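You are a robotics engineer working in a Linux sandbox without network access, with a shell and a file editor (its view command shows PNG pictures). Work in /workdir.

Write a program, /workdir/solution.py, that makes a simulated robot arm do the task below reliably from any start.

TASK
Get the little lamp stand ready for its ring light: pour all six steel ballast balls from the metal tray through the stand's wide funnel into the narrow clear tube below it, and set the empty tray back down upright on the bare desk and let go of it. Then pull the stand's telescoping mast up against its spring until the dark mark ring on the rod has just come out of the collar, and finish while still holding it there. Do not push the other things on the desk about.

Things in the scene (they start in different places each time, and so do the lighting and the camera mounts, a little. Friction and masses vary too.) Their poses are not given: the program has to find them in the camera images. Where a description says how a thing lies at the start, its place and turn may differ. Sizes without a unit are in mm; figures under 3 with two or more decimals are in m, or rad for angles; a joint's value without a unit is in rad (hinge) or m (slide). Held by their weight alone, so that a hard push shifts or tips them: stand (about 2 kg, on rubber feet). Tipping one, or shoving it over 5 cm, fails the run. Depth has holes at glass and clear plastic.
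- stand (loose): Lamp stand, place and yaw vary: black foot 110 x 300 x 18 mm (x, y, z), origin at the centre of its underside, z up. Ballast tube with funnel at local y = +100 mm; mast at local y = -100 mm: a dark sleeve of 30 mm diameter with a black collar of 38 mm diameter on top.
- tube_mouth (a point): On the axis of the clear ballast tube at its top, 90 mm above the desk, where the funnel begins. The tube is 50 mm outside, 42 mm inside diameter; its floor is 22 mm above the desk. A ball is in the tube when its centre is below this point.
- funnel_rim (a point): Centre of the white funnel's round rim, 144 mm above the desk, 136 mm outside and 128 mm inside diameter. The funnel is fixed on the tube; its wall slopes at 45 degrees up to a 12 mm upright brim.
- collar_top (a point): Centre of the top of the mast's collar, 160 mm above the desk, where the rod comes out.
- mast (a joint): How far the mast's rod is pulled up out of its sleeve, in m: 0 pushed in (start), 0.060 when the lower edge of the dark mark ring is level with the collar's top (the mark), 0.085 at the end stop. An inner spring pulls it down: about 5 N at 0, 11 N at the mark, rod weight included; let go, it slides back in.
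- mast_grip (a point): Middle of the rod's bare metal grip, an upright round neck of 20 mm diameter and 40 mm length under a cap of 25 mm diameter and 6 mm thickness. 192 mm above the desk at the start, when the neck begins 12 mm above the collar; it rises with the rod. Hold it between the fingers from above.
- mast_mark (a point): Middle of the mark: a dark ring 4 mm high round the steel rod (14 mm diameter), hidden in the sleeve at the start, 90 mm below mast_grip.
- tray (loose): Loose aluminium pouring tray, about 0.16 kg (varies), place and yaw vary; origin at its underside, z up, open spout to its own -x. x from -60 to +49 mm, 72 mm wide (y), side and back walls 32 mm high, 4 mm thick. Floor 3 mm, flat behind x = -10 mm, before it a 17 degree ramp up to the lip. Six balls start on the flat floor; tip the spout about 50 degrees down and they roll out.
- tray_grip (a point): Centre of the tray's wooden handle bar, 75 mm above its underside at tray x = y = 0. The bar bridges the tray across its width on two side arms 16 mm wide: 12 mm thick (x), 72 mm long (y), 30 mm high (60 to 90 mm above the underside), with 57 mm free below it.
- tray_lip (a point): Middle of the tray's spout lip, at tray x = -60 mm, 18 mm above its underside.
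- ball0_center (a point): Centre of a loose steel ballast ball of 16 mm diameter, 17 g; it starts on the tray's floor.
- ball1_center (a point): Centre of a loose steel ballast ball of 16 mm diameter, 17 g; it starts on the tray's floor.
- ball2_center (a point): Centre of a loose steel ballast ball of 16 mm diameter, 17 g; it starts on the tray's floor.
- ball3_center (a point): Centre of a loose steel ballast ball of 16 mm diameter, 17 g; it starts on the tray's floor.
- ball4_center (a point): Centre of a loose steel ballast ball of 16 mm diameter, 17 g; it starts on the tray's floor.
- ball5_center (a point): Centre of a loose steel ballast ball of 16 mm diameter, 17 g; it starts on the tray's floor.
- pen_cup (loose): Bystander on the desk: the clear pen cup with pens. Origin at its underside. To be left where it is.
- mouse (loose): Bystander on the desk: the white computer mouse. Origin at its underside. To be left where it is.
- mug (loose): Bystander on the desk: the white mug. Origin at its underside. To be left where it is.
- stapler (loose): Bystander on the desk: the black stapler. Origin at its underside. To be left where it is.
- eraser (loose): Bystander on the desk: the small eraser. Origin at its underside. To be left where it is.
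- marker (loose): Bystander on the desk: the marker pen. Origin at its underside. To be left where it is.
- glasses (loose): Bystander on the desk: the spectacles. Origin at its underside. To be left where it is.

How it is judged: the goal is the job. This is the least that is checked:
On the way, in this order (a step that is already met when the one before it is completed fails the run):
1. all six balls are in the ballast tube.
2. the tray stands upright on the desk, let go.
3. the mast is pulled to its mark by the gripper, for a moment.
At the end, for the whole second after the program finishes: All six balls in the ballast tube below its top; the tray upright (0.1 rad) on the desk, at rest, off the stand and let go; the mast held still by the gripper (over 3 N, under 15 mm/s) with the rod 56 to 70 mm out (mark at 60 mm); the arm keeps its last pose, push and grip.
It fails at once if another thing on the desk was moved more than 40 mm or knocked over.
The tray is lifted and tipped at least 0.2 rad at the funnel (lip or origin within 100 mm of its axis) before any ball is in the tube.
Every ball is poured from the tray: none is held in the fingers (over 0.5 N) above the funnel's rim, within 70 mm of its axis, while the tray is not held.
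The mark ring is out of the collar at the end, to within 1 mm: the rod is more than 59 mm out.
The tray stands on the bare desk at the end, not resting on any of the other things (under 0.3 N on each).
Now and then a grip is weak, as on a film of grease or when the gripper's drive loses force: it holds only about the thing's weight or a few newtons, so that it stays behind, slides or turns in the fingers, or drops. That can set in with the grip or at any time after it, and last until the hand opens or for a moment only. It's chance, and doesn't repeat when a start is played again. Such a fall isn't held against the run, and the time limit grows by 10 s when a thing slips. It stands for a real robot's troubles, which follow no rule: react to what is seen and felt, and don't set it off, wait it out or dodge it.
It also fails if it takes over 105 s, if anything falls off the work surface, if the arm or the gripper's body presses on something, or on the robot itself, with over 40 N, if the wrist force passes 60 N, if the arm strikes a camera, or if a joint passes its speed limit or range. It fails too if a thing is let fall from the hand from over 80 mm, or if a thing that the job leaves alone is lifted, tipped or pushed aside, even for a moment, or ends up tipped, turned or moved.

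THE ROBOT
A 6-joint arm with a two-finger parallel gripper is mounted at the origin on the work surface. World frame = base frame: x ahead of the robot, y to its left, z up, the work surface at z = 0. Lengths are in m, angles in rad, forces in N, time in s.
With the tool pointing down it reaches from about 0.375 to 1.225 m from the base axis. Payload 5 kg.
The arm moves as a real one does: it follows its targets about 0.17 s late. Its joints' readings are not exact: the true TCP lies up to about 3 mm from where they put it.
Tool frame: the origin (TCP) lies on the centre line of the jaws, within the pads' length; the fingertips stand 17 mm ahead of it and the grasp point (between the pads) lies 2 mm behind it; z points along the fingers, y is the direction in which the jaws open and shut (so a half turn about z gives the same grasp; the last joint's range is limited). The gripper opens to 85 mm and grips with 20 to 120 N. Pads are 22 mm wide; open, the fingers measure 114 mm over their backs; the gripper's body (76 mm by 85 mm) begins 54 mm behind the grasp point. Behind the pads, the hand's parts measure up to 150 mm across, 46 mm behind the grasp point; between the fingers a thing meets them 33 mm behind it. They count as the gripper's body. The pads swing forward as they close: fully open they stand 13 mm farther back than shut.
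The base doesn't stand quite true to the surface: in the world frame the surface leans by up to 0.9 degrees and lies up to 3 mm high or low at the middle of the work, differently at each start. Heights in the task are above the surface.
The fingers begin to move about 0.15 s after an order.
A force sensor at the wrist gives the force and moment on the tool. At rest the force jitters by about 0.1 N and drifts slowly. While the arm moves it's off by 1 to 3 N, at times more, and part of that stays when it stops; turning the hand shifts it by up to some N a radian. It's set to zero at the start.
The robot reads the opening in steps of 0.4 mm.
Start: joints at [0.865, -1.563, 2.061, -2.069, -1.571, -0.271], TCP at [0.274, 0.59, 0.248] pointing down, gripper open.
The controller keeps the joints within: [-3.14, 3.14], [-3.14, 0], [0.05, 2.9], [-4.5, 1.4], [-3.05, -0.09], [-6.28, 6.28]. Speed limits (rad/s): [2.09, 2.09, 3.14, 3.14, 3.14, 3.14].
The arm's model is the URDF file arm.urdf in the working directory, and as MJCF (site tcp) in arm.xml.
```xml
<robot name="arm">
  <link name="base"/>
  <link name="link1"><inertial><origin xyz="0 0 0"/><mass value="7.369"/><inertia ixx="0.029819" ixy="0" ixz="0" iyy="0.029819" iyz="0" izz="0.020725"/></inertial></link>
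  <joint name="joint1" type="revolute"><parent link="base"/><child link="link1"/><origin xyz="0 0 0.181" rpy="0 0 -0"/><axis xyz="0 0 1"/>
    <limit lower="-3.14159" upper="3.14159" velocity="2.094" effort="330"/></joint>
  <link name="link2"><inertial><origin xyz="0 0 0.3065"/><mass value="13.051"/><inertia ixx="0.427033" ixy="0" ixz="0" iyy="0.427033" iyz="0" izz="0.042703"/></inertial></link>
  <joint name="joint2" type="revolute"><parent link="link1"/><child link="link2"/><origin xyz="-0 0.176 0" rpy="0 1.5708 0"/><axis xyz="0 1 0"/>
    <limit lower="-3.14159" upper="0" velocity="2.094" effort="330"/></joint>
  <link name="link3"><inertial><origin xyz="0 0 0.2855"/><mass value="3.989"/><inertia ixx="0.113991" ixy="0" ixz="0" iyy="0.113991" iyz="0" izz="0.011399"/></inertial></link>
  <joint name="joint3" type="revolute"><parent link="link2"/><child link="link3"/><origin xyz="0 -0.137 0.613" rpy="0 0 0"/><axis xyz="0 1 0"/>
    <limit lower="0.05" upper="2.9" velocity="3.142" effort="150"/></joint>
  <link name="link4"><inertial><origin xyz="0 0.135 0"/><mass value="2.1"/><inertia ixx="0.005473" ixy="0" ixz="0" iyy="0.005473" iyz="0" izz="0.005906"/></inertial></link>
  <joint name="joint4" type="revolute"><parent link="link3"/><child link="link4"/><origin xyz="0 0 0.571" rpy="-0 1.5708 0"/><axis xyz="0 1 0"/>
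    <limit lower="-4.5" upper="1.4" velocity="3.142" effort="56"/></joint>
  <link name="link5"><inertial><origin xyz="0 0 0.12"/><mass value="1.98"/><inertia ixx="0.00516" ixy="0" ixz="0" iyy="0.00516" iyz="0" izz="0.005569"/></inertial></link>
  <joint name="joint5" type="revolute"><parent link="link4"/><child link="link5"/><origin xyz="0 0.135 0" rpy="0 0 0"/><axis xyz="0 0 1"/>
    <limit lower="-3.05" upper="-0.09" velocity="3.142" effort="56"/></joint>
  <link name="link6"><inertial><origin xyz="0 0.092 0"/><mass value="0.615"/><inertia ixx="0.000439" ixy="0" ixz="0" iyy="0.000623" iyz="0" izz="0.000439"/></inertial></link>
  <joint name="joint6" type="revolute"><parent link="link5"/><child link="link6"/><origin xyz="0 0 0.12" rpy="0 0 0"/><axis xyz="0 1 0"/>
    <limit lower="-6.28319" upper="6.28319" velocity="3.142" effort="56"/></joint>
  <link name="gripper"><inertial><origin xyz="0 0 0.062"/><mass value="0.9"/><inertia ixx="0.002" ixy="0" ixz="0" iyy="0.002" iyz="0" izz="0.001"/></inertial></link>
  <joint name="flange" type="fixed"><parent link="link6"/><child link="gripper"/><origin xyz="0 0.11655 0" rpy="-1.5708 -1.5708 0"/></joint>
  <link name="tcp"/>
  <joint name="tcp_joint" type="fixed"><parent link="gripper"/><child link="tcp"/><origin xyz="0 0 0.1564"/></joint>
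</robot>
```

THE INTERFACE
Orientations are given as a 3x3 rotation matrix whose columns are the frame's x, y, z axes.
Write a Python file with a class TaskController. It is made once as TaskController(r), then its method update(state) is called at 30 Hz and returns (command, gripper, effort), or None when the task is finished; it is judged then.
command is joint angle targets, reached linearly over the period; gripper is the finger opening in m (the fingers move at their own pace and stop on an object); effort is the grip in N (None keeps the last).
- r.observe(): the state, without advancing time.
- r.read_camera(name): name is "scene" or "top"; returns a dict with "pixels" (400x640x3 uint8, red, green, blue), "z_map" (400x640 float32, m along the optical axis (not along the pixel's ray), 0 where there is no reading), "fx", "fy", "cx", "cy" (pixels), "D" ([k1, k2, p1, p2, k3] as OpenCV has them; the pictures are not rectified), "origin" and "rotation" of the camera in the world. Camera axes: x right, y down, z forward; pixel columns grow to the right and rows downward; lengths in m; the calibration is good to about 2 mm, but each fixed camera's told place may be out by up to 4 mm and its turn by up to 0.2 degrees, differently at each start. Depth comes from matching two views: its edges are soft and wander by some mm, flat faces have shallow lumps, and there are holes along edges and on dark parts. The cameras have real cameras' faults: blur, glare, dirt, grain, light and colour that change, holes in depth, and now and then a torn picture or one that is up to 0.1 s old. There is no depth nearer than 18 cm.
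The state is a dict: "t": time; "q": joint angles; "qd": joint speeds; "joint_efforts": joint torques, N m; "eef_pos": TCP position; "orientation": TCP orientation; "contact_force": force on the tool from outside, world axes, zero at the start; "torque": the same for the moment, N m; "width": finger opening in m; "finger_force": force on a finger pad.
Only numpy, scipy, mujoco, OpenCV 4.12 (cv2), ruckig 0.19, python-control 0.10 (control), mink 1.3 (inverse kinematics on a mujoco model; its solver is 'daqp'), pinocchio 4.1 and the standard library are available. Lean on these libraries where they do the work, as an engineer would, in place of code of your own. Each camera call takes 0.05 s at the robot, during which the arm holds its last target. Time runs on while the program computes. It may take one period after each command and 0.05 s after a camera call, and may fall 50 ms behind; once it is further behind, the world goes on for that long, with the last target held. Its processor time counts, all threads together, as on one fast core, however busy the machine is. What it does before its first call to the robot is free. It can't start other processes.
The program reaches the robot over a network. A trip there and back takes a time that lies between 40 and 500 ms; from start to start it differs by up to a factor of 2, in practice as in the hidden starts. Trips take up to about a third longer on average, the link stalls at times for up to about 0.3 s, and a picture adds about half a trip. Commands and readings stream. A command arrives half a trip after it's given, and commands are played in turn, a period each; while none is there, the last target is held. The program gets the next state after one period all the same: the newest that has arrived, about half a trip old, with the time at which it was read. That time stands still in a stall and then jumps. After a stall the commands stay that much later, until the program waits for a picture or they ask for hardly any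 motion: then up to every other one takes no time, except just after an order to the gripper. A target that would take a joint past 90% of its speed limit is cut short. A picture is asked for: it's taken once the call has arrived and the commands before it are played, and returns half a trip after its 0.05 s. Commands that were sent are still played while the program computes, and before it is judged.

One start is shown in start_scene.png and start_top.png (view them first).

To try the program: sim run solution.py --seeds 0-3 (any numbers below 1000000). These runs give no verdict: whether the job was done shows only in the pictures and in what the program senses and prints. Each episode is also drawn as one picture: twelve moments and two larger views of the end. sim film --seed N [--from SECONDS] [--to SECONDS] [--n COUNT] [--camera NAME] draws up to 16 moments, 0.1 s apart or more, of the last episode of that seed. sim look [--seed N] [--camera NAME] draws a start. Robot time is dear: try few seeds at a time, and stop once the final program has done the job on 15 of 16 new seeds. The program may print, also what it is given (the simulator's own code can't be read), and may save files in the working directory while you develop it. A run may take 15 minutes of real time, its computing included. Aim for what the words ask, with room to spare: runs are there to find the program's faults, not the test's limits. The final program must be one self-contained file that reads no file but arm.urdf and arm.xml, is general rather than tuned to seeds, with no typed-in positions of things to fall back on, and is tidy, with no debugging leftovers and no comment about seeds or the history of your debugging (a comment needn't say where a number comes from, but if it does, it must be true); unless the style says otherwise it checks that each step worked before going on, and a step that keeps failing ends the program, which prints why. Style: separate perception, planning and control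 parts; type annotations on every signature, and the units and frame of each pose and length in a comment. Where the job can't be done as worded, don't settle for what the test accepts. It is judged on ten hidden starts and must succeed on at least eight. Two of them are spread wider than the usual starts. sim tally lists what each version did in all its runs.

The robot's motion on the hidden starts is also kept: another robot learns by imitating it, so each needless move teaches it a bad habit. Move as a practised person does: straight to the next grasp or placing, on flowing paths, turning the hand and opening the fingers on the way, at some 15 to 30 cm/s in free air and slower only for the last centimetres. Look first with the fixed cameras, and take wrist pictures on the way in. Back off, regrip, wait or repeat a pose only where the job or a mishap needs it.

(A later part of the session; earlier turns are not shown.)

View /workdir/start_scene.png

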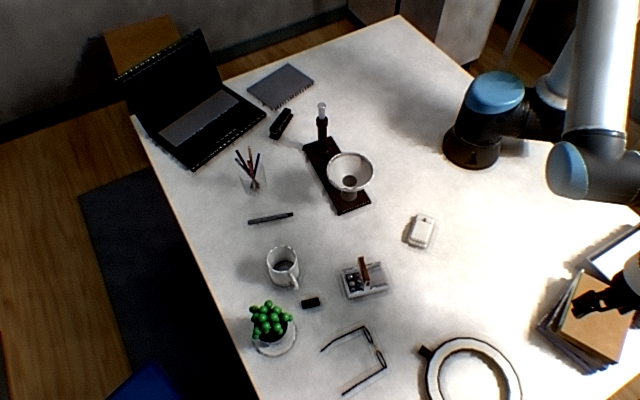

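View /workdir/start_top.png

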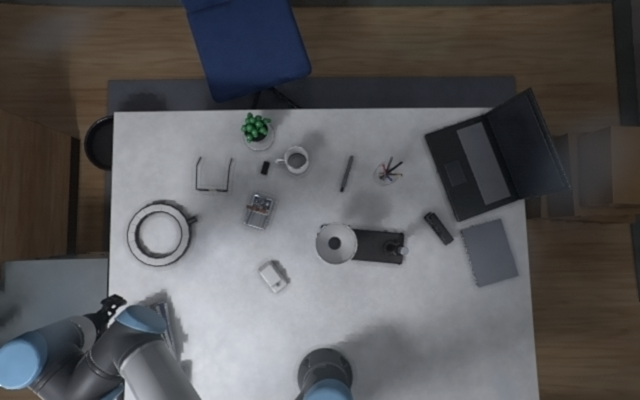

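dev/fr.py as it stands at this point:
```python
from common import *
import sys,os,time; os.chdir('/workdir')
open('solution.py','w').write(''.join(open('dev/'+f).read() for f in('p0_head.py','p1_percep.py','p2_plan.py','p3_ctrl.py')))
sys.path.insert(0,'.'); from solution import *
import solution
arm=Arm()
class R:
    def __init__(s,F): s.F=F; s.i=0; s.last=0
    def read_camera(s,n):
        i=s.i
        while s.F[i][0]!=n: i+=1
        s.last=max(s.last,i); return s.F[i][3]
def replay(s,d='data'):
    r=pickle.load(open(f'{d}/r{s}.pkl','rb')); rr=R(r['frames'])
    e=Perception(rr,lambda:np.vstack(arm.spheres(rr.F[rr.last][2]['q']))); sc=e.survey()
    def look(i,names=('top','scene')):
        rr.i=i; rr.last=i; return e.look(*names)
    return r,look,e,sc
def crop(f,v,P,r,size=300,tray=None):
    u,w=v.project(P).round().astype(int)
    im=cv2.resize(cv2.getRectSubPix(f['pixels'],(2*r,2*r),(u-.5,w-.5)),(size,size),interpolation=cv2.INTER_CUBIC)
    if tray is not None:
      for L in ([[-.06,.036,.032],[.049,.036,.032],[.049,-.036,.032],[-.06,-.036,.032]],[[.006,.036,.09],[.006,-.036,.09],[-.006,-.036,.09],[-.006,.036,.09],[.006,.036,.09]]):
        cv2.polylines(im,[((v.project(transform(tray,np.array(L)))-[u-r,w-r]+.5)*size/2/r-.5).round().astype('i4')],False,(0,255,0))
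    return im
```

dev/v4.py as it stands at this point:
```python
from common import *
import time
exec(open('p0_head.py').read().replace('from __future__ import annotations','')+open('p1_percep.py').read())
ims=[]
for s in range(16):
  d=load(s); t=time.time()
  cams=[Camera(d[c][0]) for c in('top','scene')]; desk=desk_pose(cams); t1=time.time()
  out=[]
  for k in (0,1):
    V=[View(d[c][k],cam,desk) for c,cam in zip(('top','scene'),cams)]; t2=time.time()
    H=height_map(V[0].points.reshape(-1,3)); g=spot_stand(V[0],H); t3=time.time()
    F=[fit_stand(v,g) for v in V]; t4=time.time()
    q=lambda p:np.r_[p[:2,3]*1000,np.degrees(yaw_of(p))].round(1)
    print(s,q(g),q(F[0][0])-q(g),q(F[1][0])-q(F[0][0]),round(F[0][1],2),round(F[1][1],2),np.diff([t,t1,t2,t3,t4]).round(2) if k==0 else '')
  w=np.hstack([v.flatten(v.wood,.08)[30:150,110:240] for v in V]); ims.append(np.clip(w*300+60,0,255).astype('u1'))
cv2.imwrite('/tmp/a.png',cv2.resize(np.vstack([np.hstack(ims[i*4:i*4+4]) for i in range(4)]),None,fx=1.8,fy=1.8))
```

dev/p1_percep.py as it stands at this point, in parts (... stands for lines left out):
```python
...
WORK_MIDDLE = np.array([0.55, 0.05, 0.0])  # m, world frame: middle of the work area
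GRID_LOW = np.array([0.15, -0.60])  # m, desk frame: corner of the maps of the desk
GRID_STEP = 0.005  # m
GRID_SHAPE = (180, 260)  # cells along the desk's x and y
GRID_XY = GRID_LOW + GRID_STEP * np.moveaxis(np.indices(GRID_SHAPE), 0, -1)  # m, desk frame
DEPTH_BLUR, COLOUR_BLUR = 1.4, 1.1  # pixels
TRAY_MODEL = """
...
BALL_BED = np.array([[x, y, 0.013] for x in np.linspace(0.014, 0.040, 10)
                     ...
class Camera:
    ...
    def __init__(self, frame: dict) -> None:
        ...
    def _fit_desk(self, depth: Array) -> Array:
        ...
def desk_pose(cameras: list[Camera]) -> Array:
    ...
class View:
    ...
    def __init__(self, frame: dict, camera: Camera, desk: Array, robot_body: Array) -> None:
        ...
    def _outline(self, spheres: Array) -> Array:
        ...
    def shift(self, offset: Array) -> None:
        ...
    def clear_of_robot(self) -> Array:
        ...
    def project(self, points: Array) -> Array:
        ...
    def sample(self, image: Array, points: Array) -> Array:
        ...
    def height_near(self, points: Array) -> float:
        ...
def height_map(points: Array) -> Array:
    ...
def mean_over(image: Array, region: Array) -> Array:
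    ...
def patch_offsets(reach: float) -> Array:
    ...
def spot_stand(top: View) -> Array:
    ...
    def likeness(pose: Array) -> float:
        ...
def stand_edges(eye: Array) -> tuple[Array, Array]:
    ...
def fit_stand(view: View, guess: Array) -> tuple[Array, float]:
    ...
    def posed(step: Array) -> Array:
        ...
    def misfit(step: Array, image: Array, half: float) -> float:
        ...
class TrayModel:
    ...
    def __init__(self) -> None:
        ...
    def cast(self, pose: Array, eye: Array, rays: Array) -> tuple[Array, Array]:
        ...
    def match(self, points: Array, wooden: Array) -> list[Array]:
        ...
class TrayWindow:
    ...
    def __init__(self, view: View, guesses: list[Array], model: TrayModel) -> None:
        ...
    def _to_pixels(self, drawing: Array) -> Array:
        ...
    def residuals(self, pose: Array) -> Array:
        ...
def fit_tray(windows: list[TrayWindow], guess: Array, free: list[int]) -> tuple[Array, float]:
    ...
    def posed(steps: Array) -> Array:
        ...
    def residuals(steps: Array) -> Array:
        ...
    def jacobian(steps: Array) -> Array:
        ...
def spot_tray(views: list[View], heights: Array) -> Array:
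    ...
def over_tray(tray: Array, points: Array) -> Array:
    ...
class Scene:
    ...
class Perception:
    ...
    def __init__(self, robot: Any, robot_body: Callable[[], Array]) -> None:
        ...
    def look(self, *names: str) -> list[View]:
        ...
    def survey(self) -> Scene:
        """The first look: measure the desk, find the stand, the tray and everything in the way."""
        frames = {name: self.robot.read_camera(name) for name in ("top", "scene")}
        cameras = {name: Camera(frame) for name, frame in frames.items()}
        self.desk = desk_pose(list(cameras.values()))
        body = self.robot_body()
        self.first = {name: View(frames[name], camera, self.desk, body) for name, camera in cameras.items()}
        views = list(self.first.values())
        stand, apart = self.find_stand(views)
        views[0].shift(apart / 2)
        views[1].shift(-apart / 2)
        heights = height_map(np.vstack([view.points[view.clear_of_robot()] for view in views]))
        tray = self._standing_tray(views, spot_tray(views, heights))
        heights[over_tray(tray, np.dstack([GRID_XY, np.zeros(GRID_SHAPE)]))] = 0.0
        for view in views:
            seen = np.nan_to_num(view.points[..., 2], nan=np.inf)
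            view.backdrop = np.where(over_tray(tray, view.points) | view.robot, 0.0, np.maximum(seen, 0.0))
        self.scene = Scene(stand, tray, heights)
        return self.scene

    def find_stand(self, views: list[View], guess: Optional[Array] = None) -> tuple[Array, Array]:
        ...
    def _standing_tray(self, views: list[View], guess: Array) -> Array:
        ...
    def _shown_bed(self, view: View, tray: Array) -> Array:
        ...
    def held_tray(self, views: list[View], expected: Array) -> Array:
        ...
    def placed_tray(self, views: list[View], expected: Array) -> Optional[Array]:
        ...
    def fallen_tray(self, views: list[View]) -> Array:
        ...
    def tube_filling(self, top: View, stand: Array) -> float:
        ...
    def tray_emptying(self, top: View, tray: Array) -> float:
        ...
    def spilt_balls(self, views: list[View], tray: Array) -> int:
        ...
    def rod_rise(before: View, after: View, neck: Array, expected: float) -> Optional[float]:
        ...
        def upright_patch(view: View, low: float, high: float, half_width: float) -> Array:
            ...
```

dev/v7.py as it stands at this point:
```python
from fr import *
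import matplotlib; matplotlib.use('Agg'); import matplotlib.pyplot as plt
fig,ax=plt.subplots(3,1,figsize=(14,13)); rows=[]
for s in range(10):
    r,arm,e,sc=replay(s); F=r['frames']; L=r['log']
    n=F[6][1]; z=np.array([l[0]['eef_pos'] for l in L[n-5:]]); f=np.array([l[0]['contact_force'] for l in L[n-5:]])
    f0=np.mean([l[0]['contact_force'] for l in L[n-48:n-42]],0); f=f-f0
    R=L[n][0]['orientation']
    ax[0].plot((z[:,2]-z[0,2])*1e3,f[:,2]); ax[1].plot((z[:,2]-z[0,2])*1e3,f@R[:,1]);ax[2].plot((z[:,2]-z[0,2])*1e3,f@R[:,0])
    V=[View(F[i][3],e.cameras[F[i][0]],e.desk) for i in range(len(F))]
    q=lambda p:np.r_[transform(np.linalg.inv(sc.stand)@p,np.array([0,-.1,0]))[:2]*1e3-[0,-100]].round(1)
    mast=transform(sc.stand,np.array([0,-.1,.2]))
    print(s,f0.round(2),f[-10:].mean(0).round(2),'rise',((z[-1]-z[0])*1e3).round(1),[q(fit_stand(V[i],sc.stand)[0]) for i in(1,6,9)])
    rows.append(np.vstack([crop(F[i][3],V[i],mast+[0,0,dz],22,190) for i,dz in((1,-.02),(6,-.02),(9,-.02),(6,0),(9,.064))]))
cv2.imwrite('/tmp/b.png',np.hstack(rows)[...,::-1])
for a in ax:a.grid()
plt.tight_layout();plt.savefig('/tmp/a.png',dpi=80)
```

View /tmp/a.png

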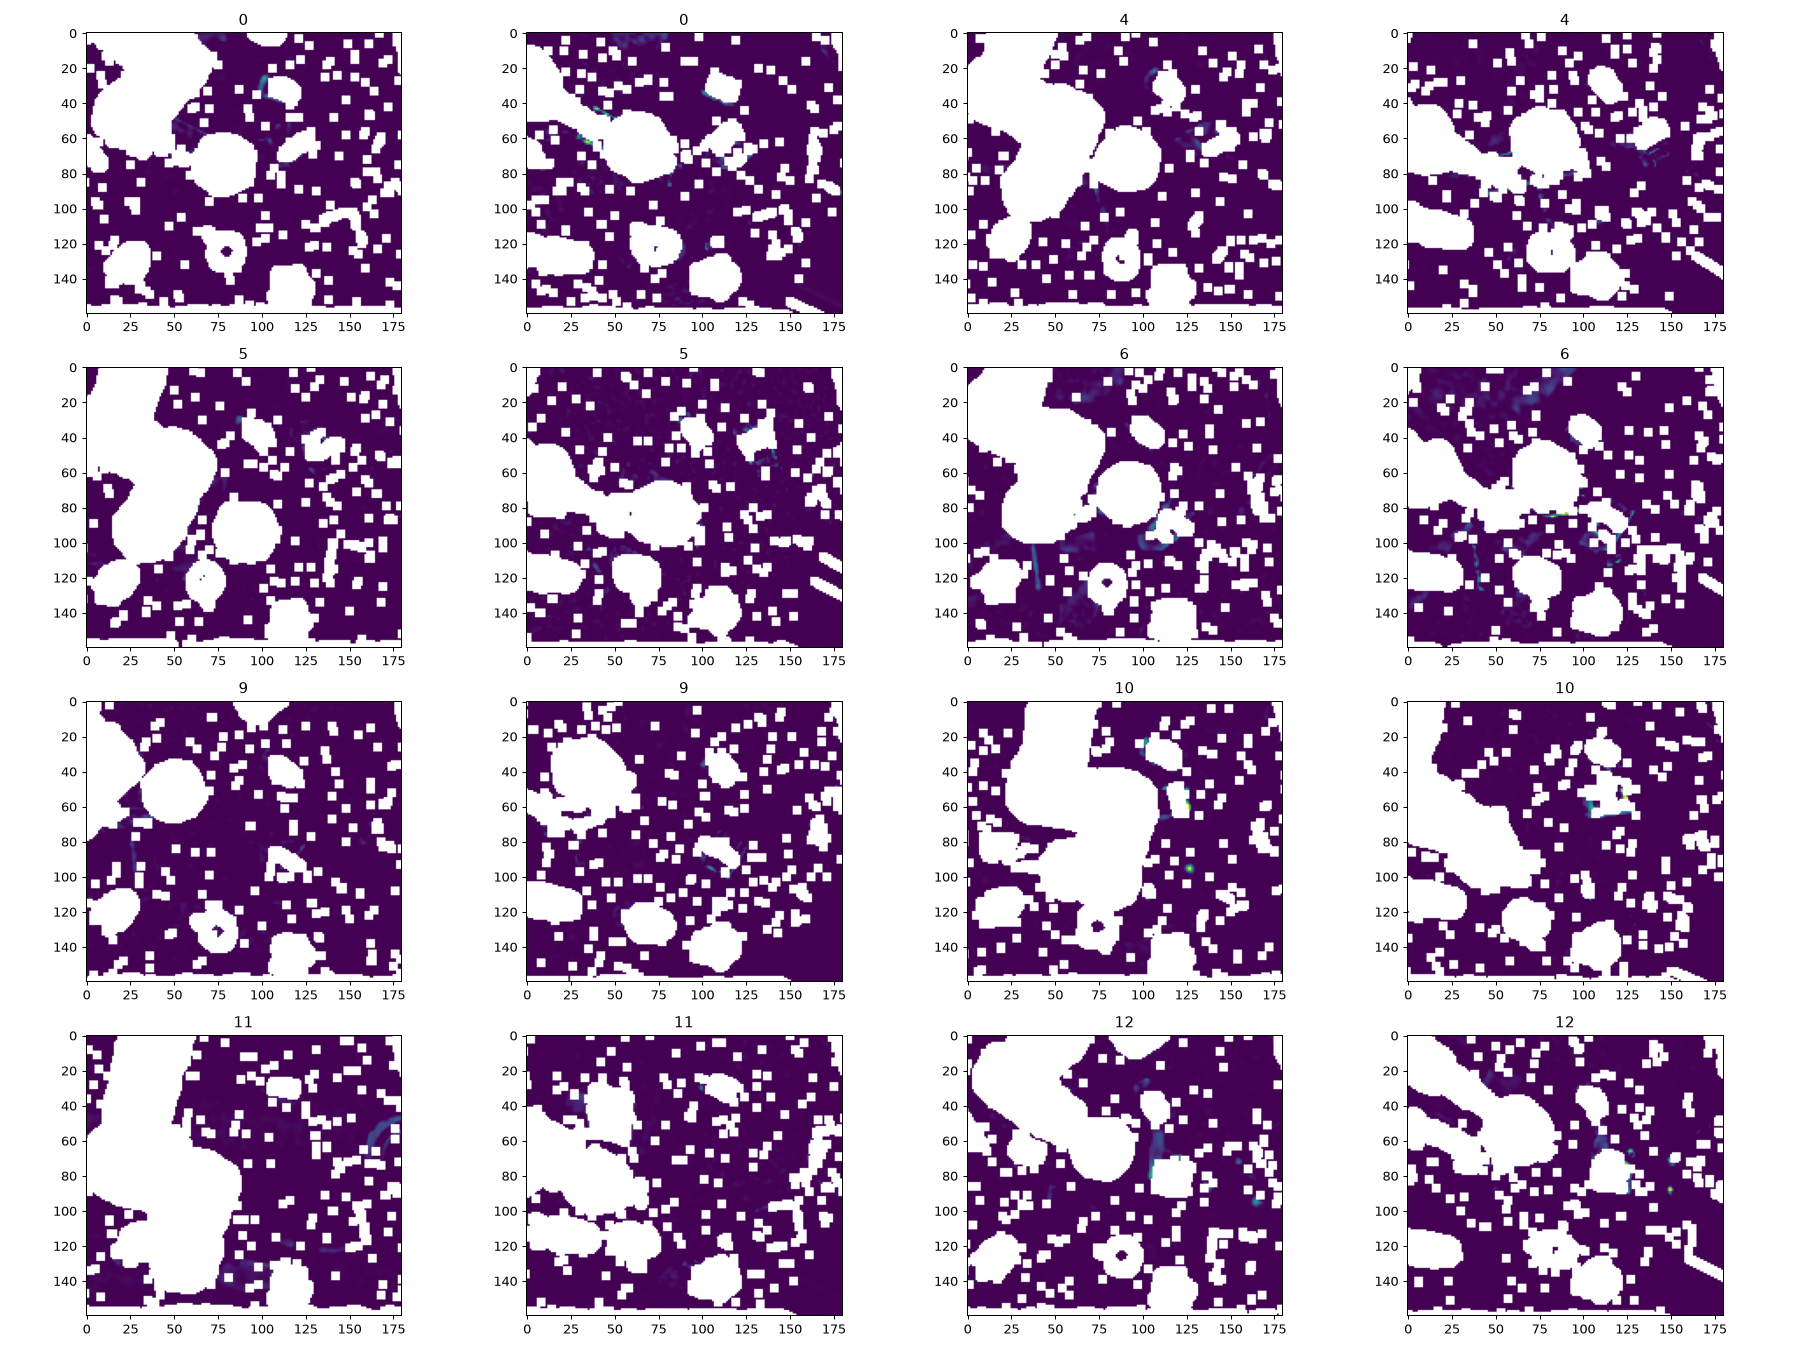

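```bash
cd /workdir/dev; python - <<'E'
s=open('p1_percep.py').read()
s=s.replace("""            seen = np.nan_to_num(view.points[..., 2], nan=np.inf)
            view.backdrop = np.where(over_tray(tray, view.points) | view.robot, 0.0, np.maximum(seen, 0.0))
""","""            holes = np.isnan(view.points[..., 2])
            seen = np.where(holes | over_tray(tray, view.points) | view.robot, 0.0, np.maximum(view.points[..., 2], 0.0))
            view.backdrop = np.where(holes, cv2.dilate(seen, np.ones((5, 5), np.uint8)), seen)
""")
open('p1_percep.py','w').write(s)
E
rm /tmp/a.png; OMP_NUM_THREADS=1 python t1.py
```

View /tmp/a.png

```text
0 [ 1.8  0.6 -0.7] [ 1.8  0.6 -0.8] [ 2.4  0.6 -0.2] [ 2.3  3.5 -1.9] [ 1.4 -0.8  0.2] 0.33 placed [-1.5  0.2 -0.5] fill 18.6 empt 7.2 0 [0.13, 0.16, 0.25, 0.27, 0.27, 0.21, 0.18, 0.12]
Traceback (most recent call last):
  File "/workdir/dev/t1.py", line 23, in <module>
    if s in (0,4,7): print('  fallen',q(np.linalg.inv(p)@e.fallen_tray(V)),mis[-4:])
                                                         ~~~~~~~~~~~~~^^^
  File "/workdir/solution.py", line 567, in fallen_tray
    raise Mishap("the tray is not recognised")
solution.Mishap: the tray is not recognised
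```

```text
The path /tmp/a.png does not exist. Please provide a valid path.
```

```bash
cd /workdir/dev; sed -i '/if s in (0,4,7)/d' t1.py; OMP_NUM_THREADS=1 python t1.py
cat > t2.py <<'E'
from fr import *
ims=[]
for s,i in((0,6),(4,6),(10,2),(11,2),(12,2),(13,-2)):
    r,look,e,sc=replay(s,'data0'); F=r['frames']; V=look(i%len(F)); t=[]
    for v in V:
        risen = (v.points[..., 2] - v.backdrop > 0.012) & (v.points[..., 2] < 0.26) & v.clear_of_robot()
        risen = ndimage.binary_opening(risen, iterations=1)
        im=np.dstack([np.clip(v.grey*160,0,255)]*3).astype('u1'); im[v.robot,0]=255; im[risen]=(0,0,255); t.append(im)
    ims.append(np.vstack(t))
cv2.imwrite('/tmp/b.png',np.vstack([np.hstack(ims[:3]),np.hstack(ims[3:])]))
E
python t2.py
```

View /tmp/b.png

```text
0 [ 1.8  0.6 -0.7] [ 1.8  0.6 -0.8] [ 2.4  0.6 -0.2] [ 2.3  3.5 -1.9] [ 1.4 -0.8  0.2] 0.34 placed [-1.5  0.2 -0.5] fill 18.6 empt 7.2 0 [0.13, 0.16, 0.25, 0.27, 0.27, 0.21, 0.18, 0.12]
1 [ 0.7 -4.8  0.1] [ 1.  -4.8  0.3] [ 0.8 -4.8  0.1] [ 2.5 -4.3  0.8] [-0.8 -5.1 -0.6] 0.48 placed [ 3.6 -0.9  0.4] fill 15.4 empt 5.1 0 [0.17, 0.19, 0.31, 0.35, 0.34, 0.21, 0.35, 0.16]
2 [ 0.6 -7.8  0.5] [ 0.6 -7.8  0.5] [ 0.9 -7.7  0.7] [-0.6 -8.  -1. ] [ 1.9 -7.6  1.8] 0.52 placed [ 3.9 -0.2  0.2] fill 16.7 empt 8.7 0 [0.16, 0.18, 0.25, 0.26, 0.25, 0.19, 0.28, 0.14]
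3 [ 2.2 -2.4 -0.1] [ 2.3 -2.5  0. ] [ 2.2 -2.5 -0.1] [ 4.1 -4.2  2. ] [ 0.8 -2.  -1.1] 0.61 placed [-2.  -0.1 -0.9] fill 9.7 empt 2.8 0 [0.14, 0.17, 0.24, 0.24, 0.23, 0.32, 0.18, 0.16]
4 [ 1.8 -2.4  4. ] [ 1.8 -2.8  3.2] [ 1.5 -4.2  4.2] [-0. -0. -0.] [ 1.6 -1.9  2.8] 0.26 placed [2.6 0.6 0.2] fill 20.9 empt 4.3 0 [0.15, 0.12, 0.35, 0.35, 0.36, inf, 0.36, 0.12]
5 [-0.7 -4.   1.2] [-0.3 -3.8  1.6] [-1.1 -3.5  1.4] [ 0.  0. -0.] [-0.7 -4.   1.2] 0.24 placed [-0.6 -0.4  0. ] fill 22.4 empt 6.7 0 [0.23, 0.2, 0.34, 0.36, 0.37, inf, 0.34, 0.19]
6 [-1.2  0.2 -3.2] [-1.1  0.2 -2.9] [-1.7 -0.1 -3.4] [-0.8  1.  -2.2] [-1.6 -0.3 -4.4] 0.55 placed [0.6 0.6 0.4] fill 23.5 empt 7.5 1 [0.17, 0.16, 0.27, 0.3, 0.3, 0.2, 0.31, 0.14]
7 [-3.7 -3.1 -2.5] [-3.4 -3.  -1.7] [-3.1 -3.6 -1.9] [-3.6 -3.8 -2.2] [-4.  -1.8 -4.1] 0.65 placed [ 0.5  0.4 -1.2] fill 21.8 empt 6.7 0 [0.15, 0.13, 0.31, 0.31, 0.3, 0.3, 0.31, 0.14]
8 [ 0.7 -4.6 -0.3] [ 0.4 -4.4 -0.8] [ 0.4 -4.2 -0.6] [ 0.6 -5.4 -0.2] [ 1.  -3.4 -0.5] 0.45 placed [ 3.5  1.3 -0.5] fill 18.0 empt 6.7 0 [0.18, 0.17, 0.44, 0.44, 0.45, 0.43, 0.44, 0.16]
9 [-1.6 -1.1 -1.3] [-0.9 -1.  -0.8] [-2.  -1.4 -1.2] [-1.5 -0.9 -1.1] [-1.3 -2.  -0.9] 0.56 placed [0.5 1.2 0.7] fill 16.7 empt 6.2 0 [0.2, 0.19, 0.28, 0.27, 0.28, 0.31, 0.25, 0.17]
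10 placed False
the tray is not recognised [0.17, 0.19, 0.75, 1.3, 1.26, 1.22]
11 placed False
the tray is not recognised [0.16, 0.14, 0.6, 1.32, 1.29, 1.35]
12 placed False
the tray is not recognised [0.12, 0.13, 0.64, 1.22, 1.23, 1.2]
13 placed True
the tray is not recognised [0.24, 0.22, 0.38, 1.23, 1.2, 1.19]
Traceback (most recent call last):
  File "/workdir/dev/t1.py", line 29, in <module>
    cv2.imwrite('/tmp/a.png',np.hstack(ims)[...,::-1])
                             ~~~~~~~~~^^^^^
ValueError: need at least one array to concatenate
```

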